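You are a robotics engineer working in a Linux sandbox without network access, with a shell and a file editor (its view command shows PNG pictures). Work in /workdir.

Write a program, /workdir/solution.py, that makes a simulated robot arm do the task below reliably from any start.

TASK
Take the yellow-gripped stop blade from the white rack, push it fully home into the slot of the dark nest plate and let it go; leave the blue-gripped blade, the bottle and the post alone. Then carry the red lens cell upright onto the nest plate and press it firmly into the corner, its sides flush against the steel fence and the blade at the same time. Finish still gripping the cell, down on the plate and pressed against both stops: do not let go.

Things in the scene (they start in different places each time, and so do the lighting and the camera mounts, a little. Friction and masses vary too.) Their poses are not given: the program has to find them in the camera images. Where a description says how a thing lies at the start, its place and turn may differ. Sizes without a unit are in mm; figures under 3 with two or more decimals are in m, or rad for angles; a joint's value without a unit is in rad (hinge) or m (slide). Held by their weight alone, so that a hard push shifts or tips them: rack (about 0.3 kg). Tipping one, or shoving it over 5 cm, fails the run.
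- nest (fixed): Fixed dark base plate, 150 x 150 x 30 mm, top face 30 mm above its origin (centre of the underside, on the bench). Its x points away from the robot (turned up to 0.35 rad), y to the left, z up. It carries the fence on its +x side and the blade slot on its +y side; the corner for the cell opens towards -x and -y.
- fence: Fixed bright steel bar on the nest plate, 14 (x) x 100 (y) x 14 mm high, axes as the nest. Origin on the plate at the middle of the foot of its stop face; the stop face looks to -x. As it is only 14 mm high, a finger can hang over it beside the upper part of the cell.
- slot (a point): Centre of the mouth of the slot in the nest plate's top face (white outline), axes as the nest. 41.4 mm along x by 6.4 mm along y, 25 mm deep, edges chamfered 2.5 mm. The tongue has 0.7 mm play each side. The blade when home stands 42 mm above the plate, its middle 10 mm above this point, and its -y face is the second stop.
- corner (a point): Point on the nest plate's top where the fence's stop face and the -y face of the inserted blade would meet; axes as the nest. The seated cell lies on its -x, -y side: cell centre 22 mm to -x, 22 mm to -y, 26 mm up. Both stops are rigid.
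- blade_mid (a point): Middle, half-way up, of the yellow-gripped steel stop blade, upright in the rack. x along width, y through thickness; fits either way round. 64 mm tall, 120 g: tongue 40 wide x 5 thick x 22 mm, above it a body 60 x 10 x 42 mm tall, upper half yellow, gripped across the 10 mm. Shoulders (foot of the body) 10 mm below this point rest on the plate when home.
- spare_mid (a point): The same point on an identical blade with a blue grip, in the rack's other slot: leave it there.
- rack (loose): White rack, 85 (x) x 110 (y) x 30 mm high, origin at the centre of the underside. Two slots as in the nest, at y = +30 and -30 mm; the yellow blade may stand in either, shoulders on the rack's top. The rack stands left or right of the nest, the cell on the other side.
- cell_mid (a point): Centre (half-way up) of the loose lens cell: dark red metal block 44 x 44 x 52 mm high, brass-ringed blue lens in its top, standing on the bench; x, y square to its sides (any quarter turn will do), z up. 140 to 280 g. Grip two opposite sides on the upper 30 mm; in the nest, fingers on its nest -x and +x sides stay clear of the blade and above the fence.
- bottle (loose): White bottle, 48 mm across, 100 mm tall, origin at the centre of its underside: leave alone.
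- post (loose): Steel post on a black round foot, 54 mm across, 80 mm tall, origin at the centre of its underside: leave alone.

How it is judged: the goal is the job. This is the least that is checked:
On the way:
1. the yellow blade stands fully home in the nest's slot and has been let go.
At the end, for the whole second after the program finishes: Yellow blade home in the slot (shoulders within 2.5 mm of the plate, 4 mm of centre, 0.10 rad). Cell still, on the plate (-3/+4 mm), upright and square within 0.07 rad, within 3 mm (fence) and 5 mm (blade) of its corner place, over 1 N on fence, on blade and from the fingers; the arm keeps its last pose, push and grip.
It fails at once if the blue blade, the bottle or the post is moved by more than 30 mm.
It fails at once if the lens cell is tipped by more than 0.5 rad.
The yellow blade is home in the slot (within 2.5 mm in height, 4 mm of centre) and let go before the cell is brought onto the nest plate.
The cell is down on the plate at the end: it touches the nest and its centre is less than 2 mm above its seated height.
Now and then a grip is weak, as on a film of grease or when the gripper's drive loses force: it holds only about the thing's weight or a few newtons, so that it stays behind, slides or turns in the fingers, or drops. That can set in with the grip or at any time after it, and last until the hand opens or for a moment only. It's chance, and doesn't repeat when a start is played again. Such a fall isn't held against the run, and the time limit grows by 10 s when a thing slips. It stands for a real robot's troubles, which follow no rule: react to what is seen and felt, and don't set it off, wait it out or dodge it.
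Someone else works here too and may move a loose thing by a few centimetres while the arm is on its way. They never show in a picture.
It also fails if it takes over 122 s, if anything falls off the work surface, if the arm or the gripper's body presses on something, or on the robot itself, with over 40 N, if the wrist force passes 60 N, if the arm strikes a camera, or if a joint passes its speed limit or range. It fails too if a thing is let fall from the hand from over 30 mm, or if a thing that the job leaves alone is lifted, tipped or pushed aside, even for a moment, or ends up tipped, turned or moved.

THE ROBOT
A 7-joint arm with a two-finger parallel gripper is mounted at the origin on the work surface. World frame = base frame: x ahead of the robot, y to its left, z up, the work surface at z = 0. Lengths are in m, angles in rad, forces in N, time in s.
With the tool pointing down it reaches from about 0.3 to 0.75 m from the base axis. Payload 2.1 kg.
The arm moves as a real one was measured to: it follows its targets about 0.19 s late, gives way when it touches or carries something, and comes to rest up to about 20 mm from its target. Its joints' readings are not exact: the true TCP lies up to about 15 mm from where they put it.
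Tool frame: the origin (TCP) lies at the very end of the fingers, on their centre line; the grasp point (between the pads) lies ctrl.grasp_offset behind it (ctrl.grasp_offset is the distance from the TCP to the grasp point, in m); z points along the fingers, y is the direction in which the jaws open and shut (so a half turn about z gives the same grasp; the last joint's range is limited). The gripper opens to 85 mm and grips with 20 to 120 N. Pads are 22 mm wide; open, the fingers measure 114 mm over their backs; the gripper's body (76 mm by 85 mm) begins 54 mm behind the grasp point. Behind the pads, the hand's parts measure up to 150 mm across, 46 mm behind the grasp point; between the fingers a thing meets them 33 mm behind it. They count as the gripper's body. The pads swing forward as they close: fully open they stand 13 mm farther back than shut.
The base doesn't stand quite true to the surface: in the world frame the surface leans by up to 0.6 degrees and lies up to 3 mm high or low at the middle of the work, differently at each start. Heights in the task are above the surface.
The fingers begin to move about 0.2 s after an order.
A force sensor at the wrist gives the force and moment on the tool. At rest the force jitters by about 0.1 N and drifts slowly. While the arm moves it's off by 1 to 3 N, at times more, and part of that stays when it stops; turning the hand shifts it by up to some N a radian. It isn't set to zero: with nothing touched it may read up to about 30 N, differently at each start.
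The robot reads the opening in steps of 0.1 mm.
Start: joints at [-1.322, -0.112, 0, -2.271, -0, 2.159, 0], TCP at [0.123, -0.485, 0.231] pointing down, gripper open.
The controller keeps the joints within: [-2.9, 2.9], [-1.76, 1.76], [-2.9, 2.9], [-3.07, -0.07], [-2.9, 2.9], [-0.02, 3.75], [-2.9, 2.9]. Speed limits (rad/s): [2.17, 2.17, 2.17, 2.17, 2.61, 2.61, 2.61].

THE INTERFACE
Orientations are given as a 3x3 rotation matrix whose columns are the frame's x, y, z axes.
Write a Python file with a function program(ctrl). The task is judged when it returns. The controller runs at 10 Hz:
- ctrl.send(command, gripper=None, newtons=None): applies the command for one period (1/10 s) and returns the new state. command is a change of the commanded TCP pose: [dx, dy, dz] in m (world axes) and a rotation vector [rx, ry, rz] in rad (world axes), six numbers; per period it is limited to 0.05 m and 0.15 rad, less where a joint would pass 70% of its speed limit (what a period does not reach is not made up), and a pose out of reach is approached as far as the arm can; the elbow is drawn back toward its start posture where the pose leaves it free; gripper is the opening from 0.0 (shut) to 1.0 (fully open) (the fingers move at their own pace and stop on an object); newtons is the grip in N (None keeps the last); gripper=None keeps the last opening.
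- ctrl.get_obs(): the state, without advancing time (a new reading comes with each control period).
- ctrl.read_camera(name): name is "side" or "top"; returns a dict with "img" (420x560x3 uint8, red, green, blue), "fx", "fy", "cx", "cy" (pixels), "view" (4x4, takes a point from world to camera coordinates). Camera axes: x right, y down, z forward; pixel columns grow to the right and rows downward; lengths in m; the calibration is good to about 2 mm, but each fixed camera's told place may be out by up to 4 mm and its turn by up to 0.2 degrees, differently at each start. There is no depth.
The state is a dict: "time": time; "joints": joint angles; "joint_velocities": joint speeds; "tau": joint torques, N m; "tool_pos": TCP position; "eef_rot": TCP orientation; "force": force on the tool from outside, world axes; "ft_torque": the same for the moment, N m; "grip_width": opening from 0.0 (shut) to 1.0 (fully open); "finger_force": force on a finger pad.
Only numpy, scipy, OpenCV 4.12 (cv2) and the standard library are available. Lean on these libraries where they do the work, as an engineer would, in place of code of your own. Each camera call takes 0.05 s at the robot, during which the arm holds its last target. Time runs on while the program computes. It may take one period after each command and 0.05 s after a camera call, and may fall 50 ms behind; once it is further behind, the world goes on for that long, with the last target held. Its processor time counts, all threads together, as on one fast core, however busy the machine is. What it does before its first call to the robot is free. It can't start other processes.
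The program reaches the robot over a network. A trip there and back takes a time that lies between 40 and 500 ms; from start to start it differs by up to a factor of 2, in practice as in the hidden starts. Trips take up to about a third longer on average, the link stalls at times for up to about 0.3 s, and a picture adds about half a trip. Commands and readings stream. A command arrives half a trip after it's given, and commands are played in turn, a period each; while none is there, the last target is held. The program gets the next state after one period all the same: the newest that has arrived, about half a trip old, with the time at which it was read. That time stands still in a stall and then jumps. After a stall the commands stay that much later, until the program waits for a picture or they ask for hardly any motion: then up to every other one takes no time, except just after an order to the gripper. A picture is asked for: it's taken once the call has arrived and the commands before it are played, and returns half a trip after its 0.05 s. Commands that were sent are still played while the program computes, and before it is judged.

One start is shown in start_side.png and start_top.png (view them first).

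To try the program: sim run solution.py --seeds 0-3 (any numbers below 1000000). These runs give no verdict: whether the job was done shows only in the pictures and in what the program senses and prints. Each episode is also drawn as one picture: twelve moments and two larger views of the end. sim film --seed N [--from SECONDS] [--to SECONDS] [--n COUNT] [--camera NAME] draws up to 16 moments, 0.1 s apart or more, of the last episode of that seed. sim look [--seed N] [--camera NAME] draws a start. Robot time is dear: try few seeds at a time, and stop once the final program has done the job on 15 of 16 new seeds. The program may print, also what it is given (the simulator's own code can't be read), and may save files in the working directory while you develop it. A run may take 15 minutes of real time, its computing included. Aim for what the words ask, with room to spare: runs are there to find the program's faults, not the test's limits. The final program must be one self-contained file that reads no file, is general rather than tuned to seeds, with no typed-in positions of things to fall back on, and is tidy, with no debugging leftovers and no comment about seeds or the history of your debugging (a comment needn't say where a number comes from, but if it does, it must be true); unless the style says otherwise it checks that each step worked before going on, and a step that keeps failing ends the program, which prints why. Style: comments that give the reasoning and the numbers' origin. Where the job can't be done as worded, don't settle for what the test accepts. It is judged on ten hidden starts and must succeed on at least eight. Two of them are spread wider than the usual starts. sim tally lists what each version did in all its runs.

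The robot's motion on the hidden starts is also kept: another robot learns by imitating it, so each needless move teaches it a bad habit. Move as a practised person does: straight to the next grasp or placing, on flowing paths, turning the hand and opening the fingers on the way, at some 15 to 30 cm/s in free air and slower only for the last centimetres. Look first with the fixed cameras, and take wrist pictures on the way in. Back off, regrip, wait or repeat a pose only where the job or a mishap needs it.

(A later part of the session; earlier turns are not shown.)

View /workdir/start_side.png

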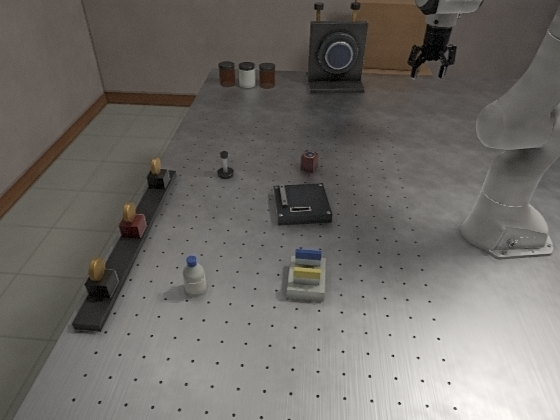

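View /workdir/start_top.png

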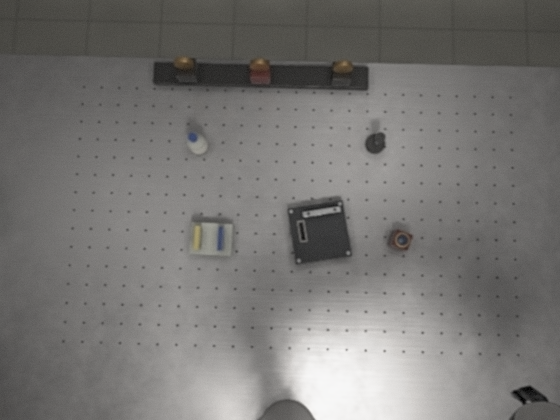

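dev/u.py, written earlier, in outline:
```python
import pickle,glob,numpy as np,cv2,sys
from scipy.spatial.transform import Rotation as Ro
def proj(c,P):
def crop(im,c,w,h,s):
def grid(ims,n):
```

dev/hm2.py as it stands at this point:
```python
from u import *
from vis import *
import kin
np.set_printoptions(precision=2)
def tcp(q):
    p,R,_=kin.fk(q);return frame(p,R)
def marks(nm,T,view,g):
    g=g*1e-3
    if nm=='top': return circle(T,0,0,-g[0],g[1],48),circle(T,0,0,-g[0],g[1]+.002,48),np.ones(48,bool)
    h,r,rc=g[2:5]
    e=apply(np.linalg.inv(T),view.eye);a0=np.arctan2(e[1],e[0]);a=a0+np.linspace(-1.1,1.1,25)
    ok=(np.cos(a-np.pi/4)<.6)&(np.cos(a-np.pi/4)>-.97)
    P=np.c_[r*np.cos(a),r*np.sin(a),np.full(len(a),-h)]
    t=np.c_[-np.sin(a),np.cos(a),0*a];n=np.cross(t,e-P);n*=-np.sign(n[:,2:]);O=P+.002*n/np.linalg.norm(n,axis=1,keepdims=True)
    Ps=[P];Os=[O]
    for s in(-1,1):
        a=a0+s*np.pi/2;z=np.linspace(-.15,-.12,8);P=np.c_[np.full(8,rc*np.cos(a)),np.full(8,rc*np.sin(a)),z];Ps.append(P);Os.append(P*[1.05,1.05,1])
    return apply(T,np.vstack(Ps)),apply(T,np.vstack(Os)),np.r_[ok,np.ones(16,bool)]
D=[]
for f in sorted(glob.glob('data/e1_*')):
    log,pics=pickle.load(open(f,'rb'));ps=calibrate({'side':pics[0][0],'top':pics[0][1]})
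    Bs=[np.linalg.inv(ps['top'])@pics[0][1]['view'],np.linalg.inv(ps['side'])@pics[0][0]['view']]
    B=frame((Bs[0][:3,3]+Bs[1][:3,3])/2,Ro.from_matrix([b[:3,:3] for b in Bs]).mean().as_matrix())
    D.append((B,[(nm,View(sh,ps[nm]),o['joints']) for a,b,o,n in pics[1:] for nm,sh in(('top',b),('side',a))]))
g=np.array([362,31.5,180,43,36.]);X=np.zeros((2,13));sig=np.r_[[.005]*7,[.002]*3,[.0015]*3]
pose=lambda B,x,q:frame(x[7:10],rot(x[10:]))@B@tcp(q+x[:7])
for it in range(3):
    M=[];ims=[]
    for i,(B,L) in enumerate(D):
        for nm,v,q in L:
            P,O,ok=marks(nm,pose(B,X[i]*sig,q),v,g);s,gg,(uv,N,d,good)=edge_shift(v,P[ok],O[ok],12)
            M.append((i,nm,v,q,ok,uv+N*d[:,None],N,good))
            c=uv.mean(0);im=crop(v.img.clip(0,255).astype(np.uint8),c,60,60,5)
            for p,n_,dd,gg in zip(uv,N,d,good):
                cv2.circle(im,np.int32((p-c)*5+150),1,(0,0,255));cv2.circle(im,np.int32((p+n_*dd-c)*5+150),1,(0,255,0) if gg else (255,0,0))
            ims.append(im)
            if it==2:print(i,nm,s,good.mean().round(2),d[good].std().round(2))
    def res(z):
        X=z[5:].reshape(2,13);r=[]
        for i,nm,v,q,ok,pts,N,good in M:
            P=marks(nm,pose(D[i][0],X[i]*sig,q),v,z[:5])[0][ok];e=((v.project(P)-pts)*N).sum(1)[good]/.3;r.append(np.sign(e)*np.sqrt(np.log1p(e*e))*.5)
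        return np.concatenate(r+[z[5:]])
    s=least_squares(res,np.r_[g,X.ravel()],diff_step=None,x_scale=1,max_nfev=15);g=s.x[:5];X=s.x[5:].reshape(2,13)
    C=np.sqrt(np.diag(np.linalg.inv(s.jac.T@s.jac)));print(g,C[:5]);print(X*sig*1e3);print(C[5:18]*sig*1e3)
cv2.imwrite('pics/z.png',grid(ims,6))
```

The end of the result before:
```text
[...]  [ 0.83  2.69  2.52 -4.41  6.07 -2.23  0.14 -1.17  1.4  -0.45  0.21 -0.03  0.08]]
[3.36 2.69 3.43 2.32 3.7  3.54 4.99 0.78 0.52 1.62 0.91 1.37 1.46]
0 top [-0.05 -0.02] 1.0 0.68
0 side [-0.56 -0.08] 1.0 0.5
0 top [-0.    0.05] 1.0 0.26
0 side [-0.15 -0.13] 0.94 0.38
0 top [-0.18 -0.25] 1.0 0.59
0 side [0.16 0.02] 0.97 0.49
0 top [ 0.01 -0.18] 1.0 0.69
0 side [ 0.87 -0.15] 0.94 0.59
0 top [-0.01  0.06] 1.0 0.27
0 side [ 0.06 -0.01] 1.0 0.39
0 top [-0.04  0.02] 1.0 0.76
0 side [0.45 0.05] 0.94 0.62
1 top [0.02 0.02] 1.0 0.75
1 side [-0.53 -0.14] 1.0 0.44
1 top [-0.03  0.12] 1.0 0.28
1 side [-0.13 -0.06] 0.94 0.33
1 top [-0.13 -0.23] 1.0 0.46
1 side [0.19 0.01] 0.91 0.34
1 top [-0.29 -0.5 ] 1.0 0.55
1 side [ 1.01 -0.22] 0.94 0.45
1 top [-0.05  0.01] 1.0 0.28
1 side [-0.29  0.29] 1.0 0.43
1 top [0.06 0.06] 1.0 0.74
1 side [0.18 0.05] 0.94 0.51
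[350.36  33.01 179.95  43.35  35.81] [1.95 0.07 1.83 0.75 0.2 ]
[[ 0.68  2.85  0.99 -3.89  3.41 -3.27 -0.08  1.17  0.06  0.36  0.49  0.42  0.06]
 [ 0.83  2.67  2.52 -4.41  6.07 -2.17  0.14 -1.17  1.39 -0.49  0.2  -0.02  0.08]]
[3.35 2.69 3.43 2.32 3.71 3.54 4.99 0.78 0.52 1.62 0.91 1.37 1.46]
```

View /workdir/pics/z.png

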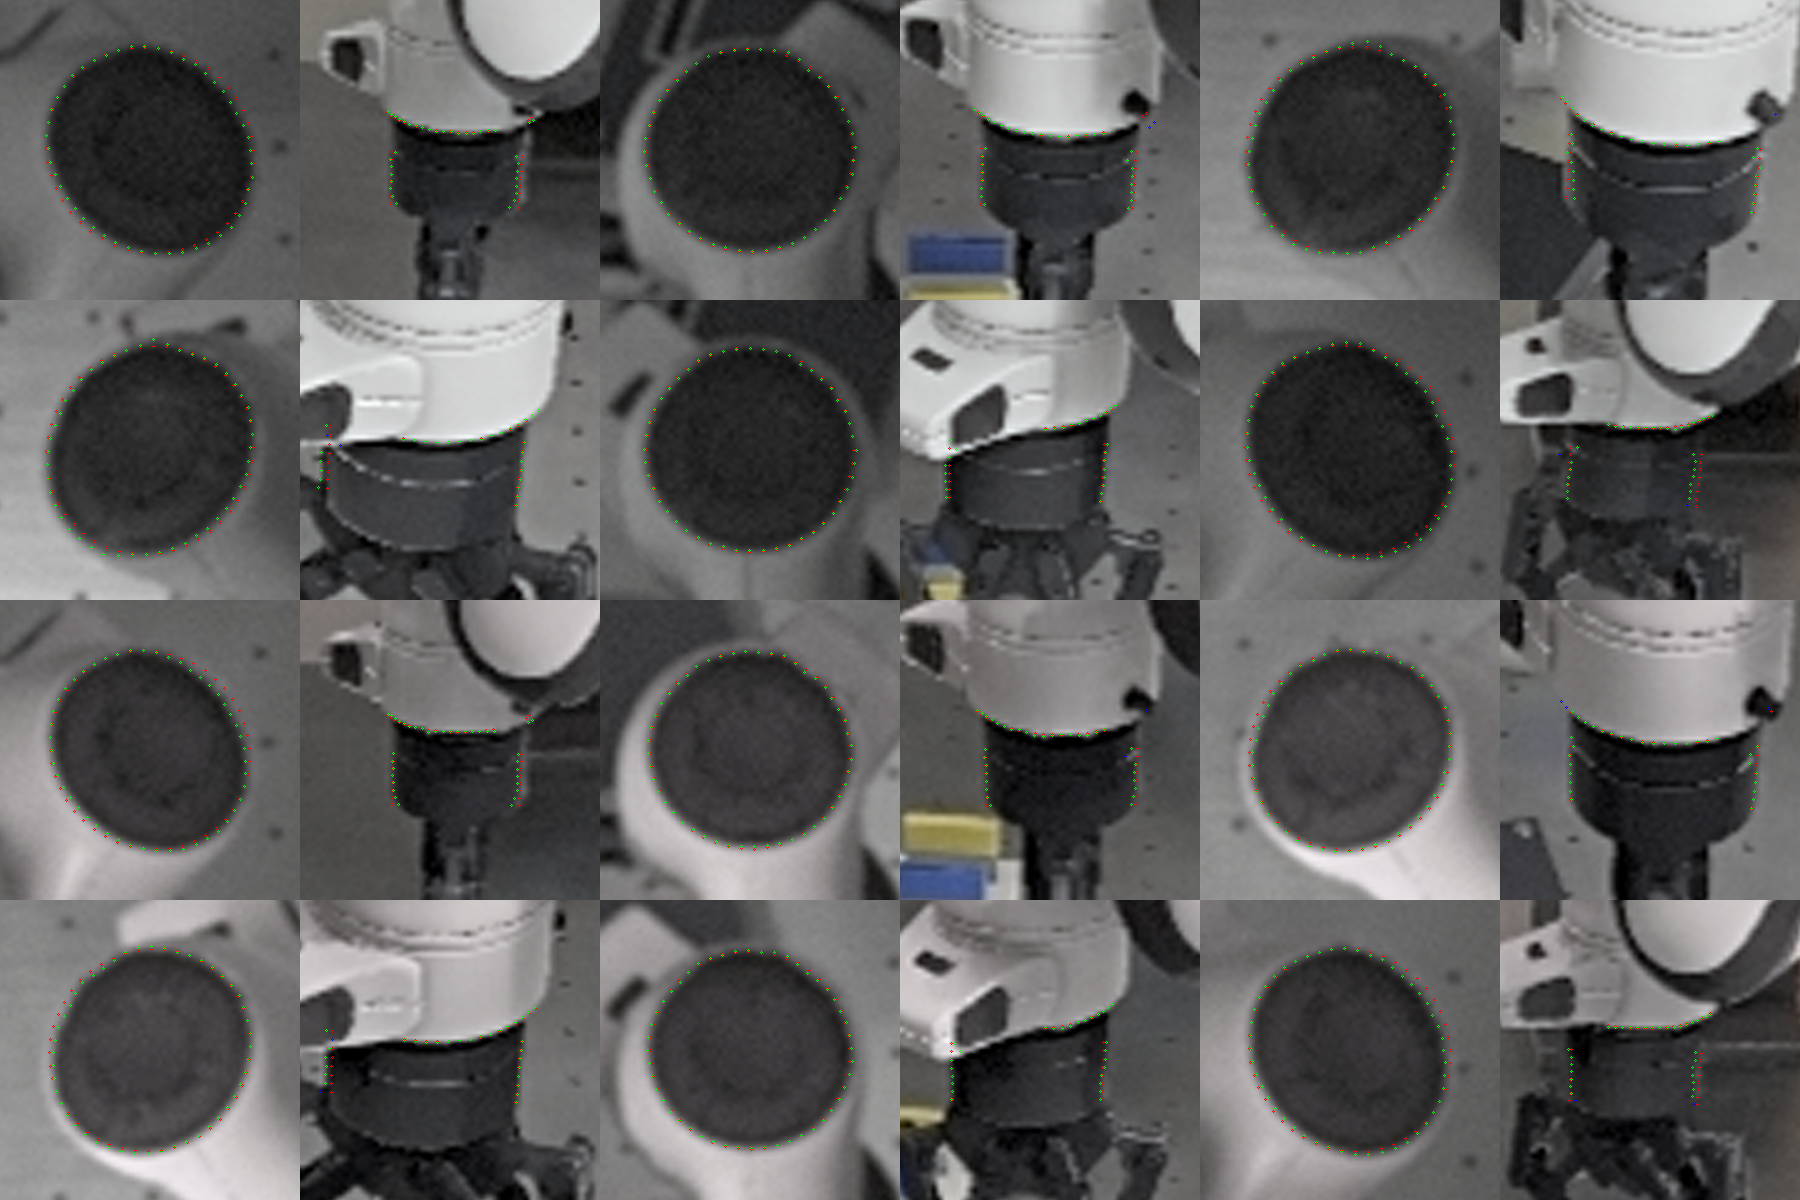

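```bash
cd /workdir; python3 - <<'E'
s=open('dev/hm2.py').read()
s=s.replace("def marks(nm,T,view,g):","def marks(nm,T,view,g,q):")
s=s.replace("if nm=='top': return circle(T,0,0,-g[0],g[1],48),circle(T,0,0,-g[0],g[1]+.002,48),np.ones(48,bool)",
"""if nm=='top':
        C=T@flat(0,0,-q[6])@frame([g[5],0,-g[0]],rot([0,g[6]*10,0]))@np.diag([1+g[7]*10,1,1,1])
        return circle(C,0,0,0,g[1],48),circle(C,0,0,0,g[1]+.002,48),np.ones(48,bool)""")
s=s.replace("v,g);","v,g,q);").replace("v,z[:5])","v,z[:8],q)").replace("z[5:]","z[8:]").replace("x[:5]","x[:8]").replace("s.x[5:]","s.x[8:]").replace("C[:5]","C[:8]").replace("C[5:18]","C[8:21]").replace("[362,31.5,180,43,36.]","[350,33,180,43,36.,0,0,0]")
open('dev/hm2.py','w').write(s)
E
python3 dev/hm2.py | tail -28
```

```text
0 top [ 0.04 -0.06] 1.0 0.22
0 side [-0.65 -0.05] 1.0 0.42
0 top [-0.01  0.03] 1.0 0.24
0 side [-0.21 -0.08] 0.94 0.38
0 top [ 0.07 -0.09] 1.0 0.32
0 side [0.14 0.06] 0.94 0.46
0 top [-0.07 -0.08] 1.0 0.34
0 side [ 0.84 -0.21] 0.97 0.63
0 top [0.01 0.01] 1.0 0.22
0 side [ 0.17 -0.09] 1.0 0.34
0 top [-0.02  0.1 ] 1.0 0.25
0 side [-0.44  0.07] 0.94 0.51
1 top [-0.    0.04] 1.0 0.23
1 side [-0.63 -0.15] 1.0 0.39
1 top [0.02 0.04] 1.0 0.23
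1 side [-0.15 -0.07] 0.94 0.26
1 top [ 0.04 -0.04] 1.0 0.26
1 side [0.29 0.05] 0.89 0.18
1 top [-0.03 -0.12] 1.0 0.3
1 side [ 1.25 -0.3 ] 0.94 0.54
1 top [-0.02 -0.02] 1.0 0.23
1 side [-0.22  0.18] 1.0 0.38
1 top [-0.05  0.09] 1.0 0.2
1 side [-0.54  0.07] 0.97 0.42
[347.65  33.46 178.77  43.12  35.77   1.45 -23.72   4.38] [2.47 0.1  2.   0.74 0.21 0.65 1.56 0.84]
[[ 0.28  2.07  1.11 -1.79  6.28 -0.92  0.01  0.28  0.8   0.07  1.07  0.24  0.03]
 [ 0.44  1.02  2.14 -4.56  8.02  0.77 -0.18 -1.51  2.14 -0.53  0.37 -0.27  0.05]]
[3.25 2.62 3.3  2.27 3.54 3.7  4.95 0.83 0.42 1.6  0.85 1.38 1.46]
```

```bash
cd /workdir; cat > solution.py <<'E'
"""Put the yellow stop blade into the nest, then press the lens cell into the corner."""
import itertools
from collections import deque

import cv2
import numpy as np
from scipy.ndimage import convolve1d
from scipy.optimize import least_squares
from scipy.spatial.transform import Rotation

cv2.setNumThreads(1)


class Failure(Exception):
    """A step that cannot be made to work; its text is the reason."""


# ---------------------------------------------------------------- geometry

PLATE = 0.030
SLOT = (0.010, 0.045)
FENCE = (0.0515, -0.0125)
SEAT = (FENCE[0] - 0.007 - 0.022, SLOT[1] - 0.005 - 0.022)
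BLADE_TOP, TONGUE = 0.042, 0.022
BLADE_GRIP, CELL_GRIP = 0.013, 0.024
CORNERS = np.array(list(itertools.product((0, 1), repeat=3)))
DOWN = np.diag([1.0, -1.0, -1.0, 1.0])
inv, norm = np.linalg.inv, np.linalg.norm


def frame(p=(0, 0, 0), turn=(0, 0, 0)):
    T = np.eye(4)
    T[:3, :3], T[:3, 3] = cv2.Rodrigues(np.array(turn, float))[0], p
    return T


def flat(x, y, yaw=0.0, z=0.0):
    return frame((x, y, z), (0, 0, yaw))


def rotvec(R):
    return Rotation.from_matrix(R[..., :3, :3]).as_rotvec()


def apply(T, points):
    return np.asarray(points) @ T[:3, :3].T + T[:3, 3]


def between(a, b):
    return np.concatenate([b[..., :3, 3] - a[:3, 3], rotvec(b[..., :3, :3] @ a[:3, :3].T)], axis=-1)


def moved(T, by):
    out = frame(turn=by[3:]) @ T
    out[:3, 3] = T[:3, 3] + by[:3]
    return out


def raised(T, dz):
    return frame((0, 0, dz)) @ T


def at_height(T, z):
    return raised(T, z - T[2, 3])


def yaw_of(T):
    return np.arctan2(T[1, 0], T[0, 0])


def wrap(angle, period):
    return (angle + period / 2) % period - period / 2


def box(T, x, y, half_x, half_y, z0, z1):
    return apply(T, np.where(CORNERS, (x + half_x, y + half_y, z1), (x - half_x, y - half_y, z0)))


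def circle(T, x, y, z, radius, n=16):
    a = np.arange(n) * 2 * np.pi / n
    return apply(T, np.c_[x + radius * np.cos(a), y + radius * np.sin(a), np.full(n, z)])


# ---------------------------------------------------------------- cameras

HOLE_PITCH = 0.05
LUMA = np.array([[0.299, 0.587, 0.114]]).T
CHROMA = np.array([[0.5, 0.5, -1], [1, -1, 0]]).T
LUMA_BLUR = {"top": 1.0, "side": 0.5}
CHROMA_BLUR = 2.0


class View:
    def __init__(self, name, shot):
        self.name, self.pose = name, shot["view"]
        self.K = np.array([[shot["fx"], 0, shot["cx"]], [0, shot["fy"], shot["cy"]], [0, 0, 1]])
        self.img = shot["img"].astype(np.float32)
        bench = self.img[140:380:4, 150:420:4].reshape(-1, 3) + 1
        self.img /= np.median(bench / bench.mean(1, keepdims=True), axis=0)
        self.grey = cv2.cvtColor(self.img, cv2.COLOR_RGB2GRAY)

    @property
    def eye(self):
        return inv(self.pose)[:3, 3]

    def project(self, points):
        q = apply(self.pose, points) @ self.K.T
        return q[..., :2] / q[..., 2:]

    def plane(self, z):
        return self.K @ (self.pose @ frame((0, 0, z)))[:3, [0, 1, 3]]

    def lift(self, uv, z):
        return cv2.perspectiveTransform(np.reshape(uv, (-1, 1, 2)), inv(self.plane(z)))[:, 0]

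    def rectify(self, img, z):
        grid = np.array([[MAP_STEP, 0, MAP_XY[0, 0, 0]], [0, MAP_STEP, MAP_XY[0, 0, 1]], [0, 0, 1]])
        return cv2.warpPerspective(img, self.plane(z) @ grid, MAP_XY.shape[1::-1],
                                   flags=cv2.INTER_LINEAR | cv2.WARP_INVERSE_MAP, borderMode=cv2.BORDER_REPLICATE)

    def tint(self, colour):
        r, g, b = cv2.split(self.img)
        if colour == "yellow":
            excess = np.minimum(r, g) - b - 0.5 * abs(r - g)
        elif colour == "blue":
            excess = b - np.maximum(r, g)
        else:
            excess = r - g - abs(g - b)
        return excess / (np.maximum(r, b) + 20)


MAP_STEP = 0.004
MAP_XY = np.dstack(np.meshgrid(np.arange(0.16, 0.86, MAP_STEP), np.arange(-0.62, 0.62, MAP_STEP)))
IN_REACH = norm(MAP_XY, axis=2) < 0.82


def distance_map(xy):
    return norm(MAP_XY - xy, axis=2)


def peak(score, where=True):
    score = np.where(IN_REACH & where, score, -np.inf)
    i = np.unravel_index(score.argmax(), score.shape)
    return MAP_XY[i], score[i]


def colour_map(views, colour, z, size):
    return cv2.GaussianBlur(np.mean([v.rectify(v.tint(colour), z) for v in views], 0), (0, 0), size / MAP_STEP)


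def find_holes(view):
    around = cv2.medianBlur(np.clip(view.grey, 1, 255).astype(np.uint8), 9)
    dark = cv2.GaussianBlur(1 - view.grey / around, (0, 0), 0.8)
    peaks = (dark == cv2.dilate(dark, np.ones((5, 5)))) & (dark > 0.06)
    v, u = np.array(np.nonzero(peaks[4:-4, 4:-4])) + 4
    log = np.log(np.maximum(dark, 1e-3))

    def vertex(before, after):
        return 0.5 * (before - after) / (before + after - 2 * log[v, u] - 1e-9)

    uv = np.c_[u + vertex(log[v, u - 1], log[v, u + 1]), v + vertex(log[v - 1, u], log[v + 1, u])]
    xy = view.lift(uv, 0)
    near = (xy[:, 0] > 0.17) & (xy[:, 0] < 0.88) & (abs(xy[:, 1]) < 0.62)
    return uv[near], xy[near]


def calibrate(views):
    phase, bases = None, []
    for view in views:
        uv, xy = find_holes(view)
        own = np.angle(np.exp(2j * np.pi * xy / HOLE_PITCH).mean(0)) * HOLE_PITCH / (2 * np.pi)
        phase = own if phase is None else phase
        own = phase + wrap(own - phase, HOLE_PITCH)
        nodes = np.c_[np.round((xy - own) / HOLE_PITCH) * HOLE_PITCH + phase, np.zeros(len(xy))]
        told = view.pose
        for gate in (6, 2, 1, 0.5):
            good = norm(view.project(nodes) - uv, axis=1) < gate
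            if good.sum() < 40:
                raise Failure(f"the {view.name} camera does not show the bench's holes")
            r, t = cv2.solvePnPRefineLM(nodes[good], uv[good], view.K, None,
                                        rotvec(view.pose).reshape(3, 1), view.pose[:3, 3:].copy())
            view.pose = frame(t[:, 0], r[:, 0])
        bases.append(between(np.eye(4), inv(view.pose) @ told))
    return moved(np.eye(4), np.mean(bases, 0))


# ---------------------------------------------------------------- fitting drawings to pictures

class Window:
    FINE = 5

    def __init__(self, view, points, margin, channels, keep=None, front=()):
        uv, size = view.project(points), np.array(view.grey.shape[::-1])
        self.lo = np.clip(np.floor(uv.min(0) - margin), 0, size - 2).astype(int)
        hi = np.clip(np.ceil(uv.max(0) + margin), self.lo + 2, size).astype(int)
        self.view, self.front, (self.w, self.h) = view, list(front), hi - self.lo
        self.blur = LUMA_BLUR[view.name] if channels is LUMA else CHROMA_BLUR
        v, u = np.mgrid[:self.h, :self.w]
        self.ramps = np.c_[u.ravel() / self.w - 0.5, v.ravel() / self.h - 0.5]
        self.pixel = np.kron(v * self.w + u, np.ones((self.FINE, self.FINE), int))
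        self.use = slice(None) if keep is None else self.cover([("keep", keep)])[:, 1] > 0.5
        self.data = (view.img[self.lo[1]:hi[1], self.lo[0]:hi[0]].reshape(-1, 3) @ channels)[self.use]

    def cover(self, parts):
        paints = {None: 0}
        canvas = np.zeros(self.pixel.shape, np.uint8)
        for paint, points in parts:
            uv = (self.view.project(points) - self.lo + 0.5) * self.FINE - 0.5
            cv2.fillConvexPoly(canvas, cv2.convexHull(np.int32(np.round(uv * 16))),
                               paints.setdefault(paint, len(paints)), shift=4)
        n = len(paints)
        share = np.bincount((self.pixel * n + canvas).ravel(), minlength=self.w * self.h * n) / self.FINE ** 2
        return cv2.GaussianBlur(share.astype(np.float32).reshape(self.h, self.w, n), (0, 0), self.blur).reshape(-1, n)

    def residual(self, parts):
        basis = np.c_[self.cover(parts + self.front), self.ramps][self.use]
        colours = np.linalg.solve(basis.T @ basis + 0.01 * np.eye(basis.shape[1]), basis.T @ self.data)
        return (self.data - basis @ colours).ravel()


def fit(windows, draw, x, steps, rounds=7):
    x = np.array(x, float)

    def residuals(x):
        return [w.residual(draw(w.view, x)) for w in windows]

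    for _ in range(rounds):
        r = residuals(x)
        noise = np.concatenate([np.full(len(part), part.std() * w.blur + 1e-6) for part, w in zip(r, windows)])
        weight = np.concatenate([1 / (1 + (part / (3 * part.std() + 1e-6)) ** 2) for part in r]) ** 0.5 / noise
        J = np.array([np.concatenate(residuals(x + d)) - np.concatenate(residuals(x - d)) for d in np.diag(steps)]).T / 2
        dx = np.linalg.lstsq(J * weight[:, None], -np.concatenate(r) * weight, rcond=None)[0]
        x += np.clip(dx, -4, 4) * steps
        if abs(dx).max() < 0.1:
            break
    first = windows[0]
    return x, 1 - first.residual(draw(first.view, x)).var() / (first.residual([]).var() + 1e-6)


def spot(view, colour, parts, reach):
    window = Window(view, np.vstack([p for _, p in parts]), 7, CHROMA)
    shape = window.cover(parts)[:, 1].reshape(window.h, window.w)
    (u, v), tint = window.lo, np.pad(view.tint(colour), reach)
    score = cv2.matchTemplate(tint[v:v + window.h + 2 * reach, u:u + window.w + 2 * reach], shape, cv2.TM_CCOEFF)
    _, best, _, at = cv2.minMaxLoc(score)
    return np.array(at) - reach, best / ((shape - shape.mean()) ** 2).sum()


def faces(view, name, corners):
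    parts = []
    for axis, end in itertools.product(range(3), (0, 1)):
        face = corners[CORNERS[:, axis] == end]
        if (face.mean(0) - corners.mean(0)) @ (view.eye - face.mean(0)) > 0:
            parts.append(((name, axis, end), face))
    return parts


def draw_nest(view, x):
    T = flat(*x, PLATE)
    screws = [((i, j), circle(T, 0.0658 * i + 0.0008, 0.0658 * j, 0, 0.0045)) for i in (-1, 1) for j in (-1, 1)]
    slot = [("line", box(T, *SLOT, 0.0281, 0.0093, 0, 0)), ("slot", box(T, *SLOT, 0.0247, 0.0054, 0, 0))]
    return screws + slot + faces(view, "fence", box(T, *FENCE, 0.007, 0.05, 0, 0.014))


def grip_box(T):
    return box(T, 0, 0, 0.0298, 0.005, 0.0217, BLADE_TOP)


def draw_blade(view, T, name="yellow"):
    return [(None, box(T, 0, 0, 0.03, 0.005, 0, 0.0217))] + faces(view, name, grip_box(T))


def draw_rack(view, x):
    yellow = flat(*x, PLATE)
    blades = [(yellow, "yellow"), (yellow @ frame((0, 0.06, 0)), "blue")]
    blades.sort(key=lambda blade: -norm(blade[0][:3, 3] - view.eye))
    return [part for T, name in blades for part in draw_blade(view, T, name)]


def cell_box(T):
    return box(T, 0, 0, 0.022, 0.022, 0, 0.052)


def draw_cell(view, T):
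    return faces(view, "cell", cell_box(T)) + [("ring", circle(T, 0, 0, 0.054, 0.0195)),
                                               ("lens", circle(T, 0, 0, 0.054, 0.014))]


def draw_hand(view, T, width, both=False):
    toward = np.sign(apply(inv(T), view.eye)[1])
    back = 0.013 * (width / 0.085) ** 2
    parts = [box(T, 0, 0, 0.03, 0.038, -0.18, -0.075)]
    for side in (toward, -toward) if both else (toward,):
        pad = box(T, 0, side * (width / 2 + 0.004), 0.011, 0.004, -back - 0.038, -back)
        heel = box(T, 0, side * (width / 2 + 0.016), 0.0135, 0.012, -back - 0.052, -back - 0.042)
        knuckle = box(T, 0, side * (0.045 + width / 8), 0.0135, 0.015, -0.11, -0.09)
        parts += [pad, np.vstack([heel, knuckle])]
    return [("hand", part) for part in parts]


def find_nest(views):
    top = views[0]
    shade = top.rectify(cv2.GaussianBlur(np.log(top.grey + 5), (0, 0), 1), PLATE)
    candidates = []
    for yaw in np.arange(-0.7, 0.71, 0.07):
        square = np.ones((51, 51), np.float32)
        outline = box(flat(0, 0, yaw), 0, 0, 0.075, 0.075, 0, 0)[:, :2] / MAP_STEP + 25
        cv2.fillConvexPoly(square, cv2.convexHull(np.int32(outline * 16)), 0, shift=4)
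        xy, score = peak(np.pad(cv2.matchTemplate(shade, square, cv2.TM_CCOEFF_NORMED), 25))
        candidates.append((score, *xy, yaw))
    x = max(candidates)[1:]
    for used, steps in (([top], (0.002, 0.002, 0.03)), (views, (0.001, 0.001, 0.015))):
        face = box(flat(*x, PLATE), 0, 0, 0.07, 0.07, 0, 0)
        x, quality = fit([Window(v, face, 1, LUMA, keep=face) for v in used], draw_nest, x, steps)
    print("nest", x, quality)
    if quality < 0.5:
        raise Failure("the nest plate was not found")
    return flat(*x, PLATE)


def fit_rack(views, x, front=()):
    grips = box(flat(*x, PLATE), 0, 0.03, 0.03, 0.035, 0.02, BLADE_TOP)
    x, quality = fit([Window(v, grips, 6, CHROMA, front=front) for v in views], draw_rack, x, (0.001, 0.001, 0.03))
    print("rack", x, quality)
    return x if quality > 0.8 else None


def find_rack(views):
    yellow, _ = peak(colour_map(views, "yellow", 0.064, 0.008))
    blue, _ = peak(colour_map(views, "blue", 0.064, 0.008), abs(distance_map(yellow) - 0.06) < 0.02)
    dx, dy = blue - yellow
    return fit_rack(views, (*yellow, np.arctan2(-dx, dy)))


def shifted(view, xy, z, pixels):
    return view.lift(view.project([*xy, z]) + pixels, z)[0]


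def fit_cell(views, xy, z, front=(), reach=10):
    side = views[-1]
    T = flat(*xy, 0, z)
    pixels, _ = spot(side, "red", [("red", cell_box(T)), (None, circle(T, 0, 0, 0.054, 0.017))], reach)
    xy = shifted(side, xy, z + 0.026, pixels)
    around = circle(flat(*xy, 0, z), 0, 0, 0, 0.03), circle(flat(*xy, 0, z), 0, 0, 0.052, 0.03)
    windows = [Window(v, np.vstack(around), 3, c, front=front) for c in (CHROMA, LUMA) for v in views[::-1]]

    def draw(view, x):
        return draw_cell(view, flat(*x, z))

    def misfit(x):
        return sum(np.log(w.residual(draw(w.view, x)).var()) for w in windows)

    x = min([(*xy, yaw) for yaw in np.arange(8) * np.pi / 16], key=misfit)
    x, quality = fit(windows, draw, x, (0.001, 0.001, 0.05))
    print("cell", x, quality)
    return flat(*x, z) if quality > 0.6 else None


def find_cell(views):
    xy, _ = peak(colour_map(views, "red", 0.025, 0.016))
    return fit_cell(views, xy, 0)


def find_bystanders(views, nest, rack, cell):
    free = (distance_map(nest[:2, 3]) > 0.11) & (distance_map(rack[:2]) > 0.08) & (distance_map(cell[:2, 3]) > 0.05)
    cap = np.minimum(*[colour_map([v], "blue", 0.094, 0.006) for v in views])
    shade = views[0].rectify(np.log(views[0].grey + 5), 0.01)
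    foot = cv2.GaussianBlur(shade, (0, 0), 0.03 / MAP_STEP) - cv2.GaussianBlur(shade, (0, 0), 0.012 / MAP_STEP)
    bottle, blueness = peak(cap, free)
    post, darkness = peak(foot, free & (distance_map(bottle) > 0.06) & (distance_map(nest[:2, 3]) > 0.125))
    print("bystanders", bottle, blueness, post, darkness)
    return [(xy, 0.027, top) for xy, top, seen in ((bottle, 0.1, blueness > 0.05), (post, 0.08, darkness > 0.1)) if seen]


# ---------------------------------------------------------------- the hand in the pictures

def edge_shift(view, points, outside, reach):
    uv = view.project(points)
    normal = view.project(outside) - uv
    normal /= norm(normal, axis=1, keepdims=True)
    grey = cv2.GaussianBlur(view.grey, (0, 0), 0.6)

    def sample(at):
        return cv2.remap(grey, at.astype(np.float32), None, cv2.INTER_CUBIC, borderMode=cv2.BORDER_REPLICATE)

    shifts = np.mgrid[-reach:reach + 1, -reach:reach + 1].reshape(2, -1).T
    light, dark = (sample(uv + shifts[:, None] + d * normal) for d in (1.5, -1.5))
    shift = shifts[((light - dark) / (light + dark + 10)).mean(1).argmax()]
    along, across = np.linspace(-2.5, 2.5, 41), normal[:, None]
    for _ in range(2):
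        at = (uv + shift)[:, None] + along[:, None] * across
        slope = sample(at + 0.75 * across) - sample(at - 0.75 * across)
        crest = np.maximum(slope - 0.7 * slope.max(1, keepdims=True), 0) + 1e-9
        offset = crest @ along / crest.sum(1)
        good = (slope.max(1) > 0.08 * sample(at)[:, 20] + 2) & (abs(offset) < 2)
        if good.mean() < 0.5:
            return None
        shift = shift + least_squares(lambda s: normal[good] @ s - offset[good], [0, 0], loss="cauchy", f_scale=0.3).x
    return shift


def wrist_cap(view, T, joints):
    rim = T @ flat(0, 0, -joints[6]) @ frame((0.0015, 0, -0.3477), (0, -0.237, 0)) @ np.diag([1.044, 1, 1, 1])
    return circle(rim, 0, 0, 0, 0.0335, 48), circle(rim, 0, 0, 0, 0.0355, 48)


def wrist_ring(view, T, joints):
    eye = apply(inv(T), view.eye)
    facing = np.arctan2(eye[1], eye[0])
    a = facing + np.linspace(-1.1, 1.1, 25)
    a = a[(np.cos(a - np.pi / 4) < 0.6) & (np.cos(a - np.pi / 4) > -0.97)]
    arc = np.c_[0.0431 * np.cos(a), 0.0431 * np.sin(a), np.full(len(a), -0.1788)]
    up = np.cross(np.c_[-np.sin(a), np.cos(a), 0 * a], eye - arc)
    up *= -np.sign(up[:, 2:]) / norm(up, axis=1, keepdims=True)
    flanks = np.array([(-s * 0.0358 * np.sin(facing), s * 0.0358 * np.cos(facing), z)
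                       for s in (-1, 1) for z in np.linspace(-0.15, -0.12, 8)])
    return apply(T, np.vstack([arc, flanks])), apply(T, np.vstack([arc + 0.002 * up, flanks * (1.05, 1.05, 1)]))


MARKS = {"top": (wrist_cap, (0.2, 0.2)), "side": (wrist_ring, (0.7, 0.3))}


# ---------------------------------------------------------------- the arm

LINKS = [(0, 0.333, 0), (0, 0, -1), (0, 0.316, 1), (0.0825, 0, 1), (-0.0825, 0.384, -1), (0, 0, 1), (0.088, 0, 1)]
LINK_FRAMES = [frame(turn=(k * np.pi / 2, 0, 0)) @ frame((a, 0, d)) for a, d, k in LINKS]
FLANGE, TOOL = 0.107, 0.2804
START_JOINTS = np.array([-1.322, -0.112, 0, -2.271, 0, 2.159, 0])
JOINT_SPRING = np.diag([40, 30, 50, 25, 35, 25, 10])
FLANGE_SPRING = np.diag([400, 400, 400, 15, 15, 15])
FRICTION = np.array([0.9, 1.0, 0.68, 0.9, 0.73, 0.76, 0.44])
SAG = np.array([0, -2.15, 0.33, 0.82, 0.05, 0.16, 0.04])
ELBOW_RETURN = 0.075
PERIOD, STROKE = 0.1, 0.085
FAST, NEAR, SLOW, TURN = 0.28, 0.12, 0.04, 1.0


def kinematics(q, length=TOOL):
    chain = np.array(list(itertools.accumulate((L @ flat(0, 0, a) for L, a in zip(LINK_FRAMES, q)), np.matmul)))
    T, axes = chain[-1] @ frame((0, 0, length)), chain[:, :3, 2]
    return T, np.vstack([np.cross(axes, T[:3, 3] - chain[:, :3, 3]).T, axes.T])


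class Belief:
    SPREAD = np.r_[[0.005] * 7, [0.002] * 3, [0.0015] * 3]
    FIRM, LOOSE = (0.0015, 0.0007, 0.015), (0.02, 0.02, 0.4)

    def __init__(self, base):
        self.base, self.x, self.P = base, np.zeros(16), np.diag(np.r_[self.SPREAD, self.FIRM] ** 2)
        self.grasp = None

    def hand(self, q, x=None):
        x = self.x if x is None else x
        return frame(x[7:10], x[10:13]) @ self.base @ kinematics(q + x[:7])[0]

    def gripped(self, q, thing):
        self.grasp = q, thing
        self.x[13:] = 0
        self.forget_slip(self.FIRM)

    def forget_slip(self, spread):
        self.P[13:], self.P[:, 13:] = 0, 0
        self.P[13:, 13:] = np.diag(np.square(spread))

    def in_hand(self, x=None):
        x = self.x if x is None else x
        q, thing = self.grasp
        T = inv(self.hand(q, x)) @ thing
        return frame((T[0, 3] + x[13], 0, T[2, 3] + x[14]), (0, np.arctan2(-T[0, 2], -T[2, 2]) + x[15], 0)) @ DOWN

    def held(self, q, x=None):
        return self.hand(q, x) @ self.in_hand(x)

    def update(self, predict, seen, noise, gate=np.inf):
        now = predict(self.x)
        H = np.array([predict(self.x + d) - now for d in np.eye(16) * 1e-4]).T / 1e-4
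        S, miss = H @ self.P @ H.T + np.diag(np.square(noise)), seen - now
        surprise = np.sqrt(miss @ inv(S) @ miss)
        print("  update", miss.round(4), round(surprise, 1))
        if surprise > gate:
            return False
        gain = self.P @ H.T @ inv(S)
        self.x, self.P = self.x + gain @ miss, self.P - gain @ H @ self.P
        return True

    def see_hand(self, view, q):
        mark, noise = MARKS[view.name]
        T = self.hand(q)
        points, outside = mark(view, T, q)
        shift = edge_shift(view, points, outside, 12)
        if shift is None:
            return False
        middle = apply(inv(T), points.mean(0))
        return self.update(lambda x: view.project(apply(self.hand(q, x), middle)),
                           view.project(points.mean(0)) + shift, noise, gate=5)


class Arm:
    def __init__(self, ctrl, belief):
        self.ctrl, self.belief, self.obs = ctrl, belief, ctrl.get_obs()
        self.q = self.obs["joints"].copy()
        self.command = kinematics(START_JOINTS)[0]
        self.drag = np.clip(self.spring() @ (START_JOINTS - self.q) - SAG, -FRICTION, FRICTION)
        self.trim, self.push, self.load = np.zeros(6), np.zeros(3), 0.0
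        self.trail, self.forces = deque(maxlen=9), deque([self.obs["force"]], maxlen=4)
        self.servo = np.ones(6)
        self.order = None, None
        self.tare()

    @property
    def joints(self):
        return self.obs["joints"]

    @property
    def pose(self):
        return self.belief.hand(self.joints)

    @property
    def target(self):
        return self.belief.hand(self.q)

    @property
    def width(self):
        return self.obs["grip_width"] * STROKE

    @property
    def force(self):
        return np.mean(list(self.forces)[-2:], 0) - self.zero

    @property
    def speed(self):
        return norm(kinematics(self.joints)[1][:3] @ self.obs["joint_velocities"])

    def tare(self):
        self.zero = np.mean(self.forces, 0)

    def spring(self):
        J = kinematics(self.q, FLANGE)[1]
        return JOINT_SPRING + J.T @ FLANGE_SPRING @ J

    def fingers(self, width, newtons=None):
        self.order = width / STROKE, newtons

    def step(self, target=None):
        target, before = self.target if target is None else target, self.q
        J = kinematics(self.q)[1]
        self.q = self.q - (np.eye(7) - np.linalg.pinv(J) @ J)[2] * ELBOW_RETURN * self.q[2]
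        for _ in range(2):
            self.q = self.q + np.linalg.pinv(kinematics(self.q)[1]) @ between(self.target, target)
        wanted, J = kinematics(self.q)
        self.trail.append(wanted)
        errors = between(kinematics(self.joints)[0], np.array(self.trail))
        error = np.clip(0, errors.min(0), errors.max(0)) * self.servo
        self.drag += FRICTION * ((self.q - before) / 0.001 + np.linalg.pinv(J) @ error / 0.004)
        self.drag = np.clip(self.drag, -FRICTION, FRICTION)
        self.trim += 0.07 * np.clip(error, -0.005, 0.005)
        torque = SAG + 0.95 * self.drag + J[:3].T @ (self.push + (0, 0, self.load))
        change = between(self.command, moved(wanted, J @ np.linalg.solve(self.spring(), torque) + self.trim))
        change /= max(1, norm(change[:3]) / 0.045, norm(change[3:]) / 0.14)
        self.command = moved(self.command, change)
        self.obs = self.ctrl.send(change, *self.order)
        self.order = None, None
        self.forces.append(self.obs["force"])

    def travel(self, legs, stop=None):
        start = self.target
        knots, times = [np.zeros(6)], [0.0]
        for pose, speed in legs:
            knots.append(between(start, pose))
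            leg = knots[-1] - knots[-2]
            times.append(times[-1] + max(norm(leg[:3]) / speed, norm(leg[3:]) / TURN, 1e-3))
        window = np.hanning(9)[1:-1]
        t = np.arange(-2, np.ceil(times[-1] / PERIOD) + 4) * PERIOD
        path = np.array([np.interp(t, times, column) for column in np.transpose(knots)]).T
        for point in convolve1d(path, window / window.sum(), axis=0, mode="nearest"):
            self.step(moved(start, point))
            if stop and stop():
                return False
        return True

    def wait(self, until, periods):
        for _ in range(periods):
            if until():
                return True
            self.step()
        return until()

    def settle(self, within, periods=12):
        return self.wait(lambda: norm(between(self.pose, self.target)[:3]) < within and self.speed < 0.012, periods)


# ---------------------------------------------------------------- the job

class Job:
    def __init__(self, ctrl):
        self.ctrl = ctrl
        views = [View(name, ctrl.read_camera(name)) for name in ("top", "side")]
        self.belief = Belief(calibrate(views))
        self.camera_poses = {v.name: v.pose for v in views}
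        self.nest, self.rack, self.cell = find_nest(views), find_rack(views), find_cell(views)
        if self.rack is None or self.cell is None:
            raise Failure("the blades or the cell were not found")
        self.bystanders = find_bystanders(views, self.nest, self.rack, self.cell)
        self.home = self.nest @ flat(*SLOT)
        self.arm = Arm(ctrl, self.belief)

    def note(self, *what):
        print(round(self.arm.obs["time"], 1), *what, "err", (between(self.arm.target, self.arm.pose) * 1e3).round(1), "F", self.arm.force.round(1),
              "w", round(self.arm.width * 1e3, 1), round(self.arm.obs["finger_force"], 1))

    def look(self, *names):
        views = []
        for name in names:
            view = View(name, self.ctrl.read_camera(name))
            view.pose = self.camera_poses[name]
            self.arm.obs = self.ctrl.get_obs()
            views.append((view, self.arm.joints))
        for view, joints in views:
            self.belief.see_hand(view, joints)
        return [view for view, _ in views]

    def clear_height(self, a, b, half_width, extra=()):
        line = np.linspace(a[:2, 3], b[:2, 3], 40)
        things = [*self.bystanders, (self.nest[:2, 3], 0.1, PLATE + 0.014), *extra]
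        return max([PLATE] + [top for xy, radius, top in things
                              if norm(line - xy, axis=1).min() < radius + half_width + 0.025])

    def blade_grip(self):
        x, y, yaw = self.rack
        return flat(x, y, wrap(yaw, np.pi), PLATE + BLADE_GRIP) @ DOWN

    def take_blade(self):
        arm = self.arm
        arm.fingers(0.045)
        grip = self.blade_grip()
        arm.travel([(raised(grip, 0.105), FAST), (raised(grip, 0.06), NEAR)])
        arm.wait(lambda: False, 2)
        side = self.look("top", "side")[-1]
        self.note("over blade")
        pixels, _ = spot(side, "yellow", [("grip", grip_box(flat(*self.rack, PLATE)))], 35)
        guess = (*shifted(side, self.rack[:2], 0.062, pixels), self.rack[2])
        self.rack = fit_rack([side], guess, draw_hand(side, arm.pose, arm.width, True))
        grip = self.blade_grip()
        arm.tare()
        arm.travel([(raised(grip, 0.05), NEAR), (raised(grip, 0.01), NEAR), (grip, SLOW)])
        arm.settle(0.002)
        self.note("at blade")
        side = self.look("side")[-1]
        fit_rack([side], self.rack, draw_hand(side, arm.pose, arm.width))
        arm.servo[:] = 0
        arm.fingers(0, 80)
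        arm.wait(lambda: arm.obs["finger_force"] > 15, 15)
        self.note("gripped")
        self.belief.gripped(arm.joints, flat(*self.rack, PLATE))
        arm.load = 1.2

    def see_blade(self, side):
        arm, belief = self.arm, self.belief
        held, front = belief.held(arm.joints), draw_hand(side, arm.pose, arm.width)
        middle = frame((0, 0, 0.032))

        def pose(s):
            return held @ middle @ frame((s[0], 0, s[1]), (0, s[2], 0)) @ inv(middle)

        s, quality = fit([Window(side, grip_box(held), 10, CHROMA, front=front)],
                         lambda view, s: draw_blade(view, pose(s)), (0, 0, 0), (0.001, 0.001, 0.03))
        print("blade", s * 1e3, quality)

        def picture_of(T):
            a, b = side.project(apply(T @ middle, [(-0.03, 0, 0), (0.03, 0, 0)]))
            return np.r_[(a + b) / 2, (b - a)[1]]

        belief.update(lambda x: picture_of(belief.held(arm.joints, x)), picture_of(pose(s)), (0.2, 0.2, 0.4))

    def insert_blade(self):
        arm, belief = self.arm, self.belief
        start, goal = arm.target, self.home @ inv(belief.in_hand())
        spare = (apply(flat(*self.rack), (0, 0.06, 0))[:2], 0.005, PLATE + BLADE_TOP)
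        z = self.clear_height(start, goal, 0.02, [spare]) + 0.03 + TONGUE + BLADE_GRIP
        arm.servo[:] = 1
        arm.travel([(raised(start, 0.025), NEAR), (at_height(start, z), FAST), (at_height(goal, z), FAST),
                    (raised(goal, TONGUE + 0.02), NEAR)])
        arm.wait(lambda: False, 2)
        self.see_blade(self.look("top", "side")[-1])
        self.note("over slot")
        arm.tare()
        goal = self.home @ inv(belief.in_hand())
        arm.travel([(raised(goal, TONGUE + 0.004), SLOW)])
        arm.settle(0.0012)
        self.note("mouth")
        arm.servo[:] = 0
        arm.travel([(raised(goal, -0.012), SLOW)])
        arm.wait(lambda: arm.speed < 0.005, 10)
        self.note("pushed", (inv(self.home) @ belief.held(arm.joints))[:3, 3] * 1e3)
        self.see_blade(self.look("side")[-1])
        arm.load = 0
        arm.fingers(0.045)
        here = arm.pose
        for _ in range(4):
            arm.step(here)
        arm.wait(lambda: arm.width > 0.02, 10)
        arm.servo[:] = 1
        self.note("released")

    def take_cell(self):
        arm = self.arm
        start, yaw = arm.target, yaw_of(self.nest)
        turn = -((yaw - yaw_of(self.cell)) % (np.pi / 2))
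        grip = flat(*self.cell[:2, 3], yaw + turn, CELL_GRIP) @ DOWN
        arm.fingers(0.07)
        arm.travel([(at_height(start, 0.11), FAST), (at_height(grip, 0.11), FAST), (at_height(grip, 0.085), NEAR)])
        arm.wait(lambda: False, 2)
        side = self.look("top", "side")[-1]
        self.note("over cell")
        self.cell = fit_cell([side], self.cell[:2, 3], 0, draw_hand(side, arm.pose, arm.width, True), 35)
        yaw = yaw + turn + wrap(yaw_of(self.cell) - yaw - turn, np.pi / 2)
        grip = flat(*self.cell[:2, 3], yaw, CELL_GRIP) @ DOWN
        arm.travel([(raised(grip, 0.05), NEAR), (raised(grip, 0.01), NEAR), (grip, SLOW)])
        arm.settle(0.003)
        self.note("at cell")
        self.look("side")
        arm.servo[:] = 0
        arm.fingers(0, 80)
        arm.wait(lambda: arm.obs["finger_force"] > 15, 15)
        self.note("gripped")
        self.belief.gripped(arm.joints, self.cell)
        arm.load = 2.0

    def seat_cell(self):
        arm, belief = self.arm, self.belief
        start = arm.target
        seat = self.nest @ flat(*SEAT, -np.pi / 2) @ inv(belief.in_hand())
        axes = self.nest[:3, :3]
        landing = frame(axes @ (-0.008, -0.008, 0)) @ seat
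        z = self.clear_height(start, seat, 0.03, [(self.home[:2, 3], 0.0, PLATE + BLADE_TOP)] * int(start[1, 3] > seat[1, 3])) + 0.025 + CELL_GRIP
        arm.servo[:] = 1
        arm.travel([(at_height(start, z), FAST), (at_height(landing, z), FAST), (raised(landing, 0.012), NEAR), (raised(landing, -0.003), SLOW)])
        arm.tare()
        self.note("landing")
        arm.servo[:3] = 0
        arm.load = 0
        arm.wait(lambda: arm.force[2] > 2, 10)
        self.note("landed", (inv(self.nest) @ belief.held(arm.joints))[:3, 3] * 1e3)
        arm.travel([(frame(axes @ (0.002, 0.002, -0.003)) @ seat, 0.025)])
        for want, periods in (((3, 10, -2), 8), ((10, 10, -4), 8), ((10, 10, -4), 10)):
            for push in np.linspace(arm.push, axes @ want, periods):
                arm.push = push
                arm.step()
            self.note("press", (inv(self.nest) @ belief.held(arm.joints))[:3, 3] * 1e3, axes.T @ arm.force)
        self.look("side")


def program(ctrl):
    try:
        job = Job(ctrl)
        job.take_blade()
        job.insert_blade()
        job.take_cell()
        job.seat_cell()
    except Failure as why:
        print("Stopped:", why)
E
cat > dev/tail.py <<'E'

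import pickle as _p, zlib as _z, traceback as _tb
np.set_printoptions(precision=3,suppress=True,linewidth=200)
_program=program
_L={'steps':[],'pics':[],'marks':[]}
class _Rec:
    def __init__(s,c): s.c=c;s.grasp_offset=c.grasp_offset
    def get_obs(s): return s.c.get_obs()
    def send(s,*a): return s.c.send(*a)
    def read_camera(s,n):
        r=s.c.read_camera(n);_L['pics'].append((n,r,s.c.get_obs(),len(_L['steps'])));return r
_step=Arm.step
def _st(s,t=None):
    _step(s,t);b=s.belief
    _L['base']=b.base
    _L['steps'].append(dict(q=s.q.copy(),obs=s.obs,cmd=s.command,trim=s.trim.copy(),drag=s.drag.copy(),x=b.x.copy(),zero=s.zero,push=s.push.copy(),load=s.load,grasp=b.grasp))
Arm.step=_st
def program(ctrl):
    try: _program(_Rec(ctrl))
    except Exception: print(_tb.format_exc())
    key='%08x'%_z.crc32(_L['pics'][0][1]['view'].tobytes());print('KEY',key)
    _p.dump(_L,open('/workdir/data/run_%s.pkl'%key,'wb'))
E
cat > dev/go.sh <<'E'
#!/bin/bash
cd /workdir; cat solution.py dev/tail.py $2 > dev/try.py; sim run dev/try.py --seeds $1
E
chmod +x dev/go.sh
cat > dev/t2.py <<'E'
import sys;sys.path.insert(0,'.')
from u import *
import solution as S,time
for f in sorted(glob.glob('data/cap*')):
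    d=pickle.load(open(f,'rb'));t=time.process_time();V=[S.View(n,d[n+'0']) for n in('top','side')];S.calibrate(V)
    n,r,c=S.find_nest(V),S.find_rack(V),S.find_cell(V);S.find_bystanders(V,n,r,c);t=time.process_time()-t
    c2=S.fit_cell(V[1:],c[:2,3]+.02,0,(),35);print('   diff',S.between(c,c2)*1e3,round(t,2))
E
OMP_NUM_THREADS=1 python3 dev/t2.py | paste - - - - - - | sed -E 's/([0-9]\.[0-9]{2})[0-9]+/\1/g'
```

```text
nest [0.48 0.03 0.05] 0.50	rack [ 0.48 -0.27 -0.19] 0.96	cell [0.4  0.35 1.2 ] 0.98	bystanders [0.78 0.24] 0.15 [ 0.75 -0.21] 0.44	cell [0.4  0.35 1.21] 0.98	   diff [0.04 0.31 0.   0.   0.   1.6 ] 0.49
nest [ 0.5  -0.01 -0.32] 0.92	rack [0.46 0.25 3.04] 0.99	cell [ 0.45 -0.31  0.49] 0.96	bystanders [0.74 0.23] 0.17 [ 0.78 -0.26] 0.45	cell [ 0.45 -0.31  0.43] 0.95	   diff [  0.15   2.2    0.     0.     0.   -64.82] 0.42
nest [ 0.65 -0.09  0.19] 0.86	rack [ 0.6   0.25 -2.89] 0.99	cell [ 0.4  -0.3   0.05] 0.98	bystanders [0.78 0.23] 0.18 [ 0.78 -0.23] 0.45	cell [ 0.4  -0.3   0.02] 0.97	   diff [ -0.55   0.48   0.     0.     0.   -32.39] 0.31
nest [ 0.62 -0.02 -0.33] 0.91	rack [0.57 0.31 2.92] 0.98	cell [ 0.59 -0.34  0.9 ] 0.94	bystanders [0.7 0.2] 0.23 [ 0.72 -0.24] 0.47	cell [ 0.59 -0.33  1.23] 0.90	   diff [ -0.72   8.06   0.     0.     0.   334.71] 0.34
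nest [ 0.55 -0.04 -0.15] 0.83	rack [ 0.44  0.17 -0.28] 0.96	cell [ 0.54 -0.29  0.52] 0.97	bystanders [0.75 0.25] 0.20 [ 0.73 -0.26] 0.45	cell [ 0.54 -0.28  0.52] 0.97	   diff [0.03 2.66 0.   0.   0.   2.45] 0.4
nest [0.63 0.09 0.23] 0.78	rack [0.59 0.35 0.14] 0.97	cell [ 0.57 -0.35 -0.19] 0.97	bystanders [0.73 0.26] 0.18 [ 0.73 -0.27] 0.72	cell [ 0.57 -0.35  1.4 ] 0.97	   diff [   0.17   -0.46    0.      0.      0.   1590.68] 0.51
nest [ 0.5  -0.06  0.2 ] 0.87	rack [ 0.51  0.2  -3.23] 0.96	cell [ 0.46 -0.22  0.45] 0.96	bystanders [0.77 0.19] 0.18 [ 0.69 -0.2 ] 0.54	cell [ 0.46 -0.22  0.47] 0.95	   diff [ 0.48  1.34  0.    0.    0.   12.74] 0.37
nest [ 0.6  -0.04 -0.19] 0.88	rack [ 0.58 -0.32 -2.95] 0.98	cell [0.37 0.37 0.93] 0.97	bystanders [0.75 0.25] 0.19 [ 0.71 -0.2 ] 0.55	cell [0.37 0.37 0.93] 0.97	   diff [ 0.03  0.3   0.    0.    0.   -0.35] 0.44
nest [ 0.62 -0.01 -0.34] 0.85	rack [ 0.57 -0.21 -3.01] 0.99	cell [0.54 0.39 0.59] 0.97	bystanders [0.72 0.25] 0.20 [ 0.74 -0.21] 0.51	cell [0.54 0.39 0.58] 0.97	   diff [ 0.03  0.35  0.    0.    0.   -1.04] 0.29
nest [ 0.46 -0.05 -0.23] 0.86	rack [ 0.48 -0.31  2.91] 0.98	cell [0.38 0.37 1.22] 0.97	bystanders [0.77 0.25] 0.19 [ 0.73 -0.19] 0.55	cell [0.38 0.37 1.21] 0.97	   diff [-0.03  0.33  0.    0.    0.   -5.12] 0.31
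nest [ 0.59  0.04 -0.17] 0.89	rack [ 0.58 -0.2   2.83] 0.97	cell [0.53 0.26 0.78] 0.98	bystanders [0.78 0.26] 0.03 [ 0.78 -0.26] 0.41	cell [0.53 0.26 0.78] 0.97	   diff [ 0.07  0.32  0.    0.    0.   -5.37] 0.23
nest [ 0.62  0.02 -0.29] 0.87	rack [ 0.58 -0.2   2.87] 0.98	cell [0.53 0.31 0.24] 0.98	bystanders [0.74 0.28] 0.19 [ 0.78 -0.23] 0.44	cell [0.53 0.31 0.24] 0.98	   diff [-0.    0.54  0.    0.    0.   -0.14] 0.37
nest [ 0.59 -0.06 -0.3 ] 0.86	rack [ 0.57 -0.3   2.95] 0.98	cell [0.52 0.31 1.45] 0.96	bystanders [0.73 0.26] 0.19 [ 0.71 -0.23] 0.58	cell [0.52 0.31 1.45] 0.96	   diff [-0.12  0.39  0.    0.    0.    1.03] 0.4
nest [ 0.52 -0.11 -0.25] 0.87	rack [ 0.44 -0.3  -2.93] 0.98	cell [0.45 0.23 0.73] 0.97	bystanders [0.73 0.22] 0.17 [ 0.76 -0.22] 0.48	cell [0.45 0.23 0.73] 0.97	   diff [0.09 0.52 0.   0.   0.   3.6 ] 0.4
nest [0.61 0.07 0.32] 0.90	rack [ 0.58 -0.29 -0.05] 0.98	cell [ 0.38  0.28 -0.09] 0.98	bystanders [0.7  0.25] 0.22 [ 0.75 -0.24] 0.43	cell [ 0.38  0.28 -0.09] 0.98	   diff [-0.06  0.43  0.    0.    0.   -4.28] 0.43
nest [ 0.54 -0.01 -0.09] 0.89	rack [ 0.55  0.32 -3.24] 0.99	cell [ 0.47 -0.2   1.33] 0.96	bystanders [0.75 0.24] 0.18 [ 0.72 -0.22] 0.38	cell [ 0.47 -0.2   1.33] 0.96	   diff [-0.14  0.36  0.    0.    0.    4.79] 0.45
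```

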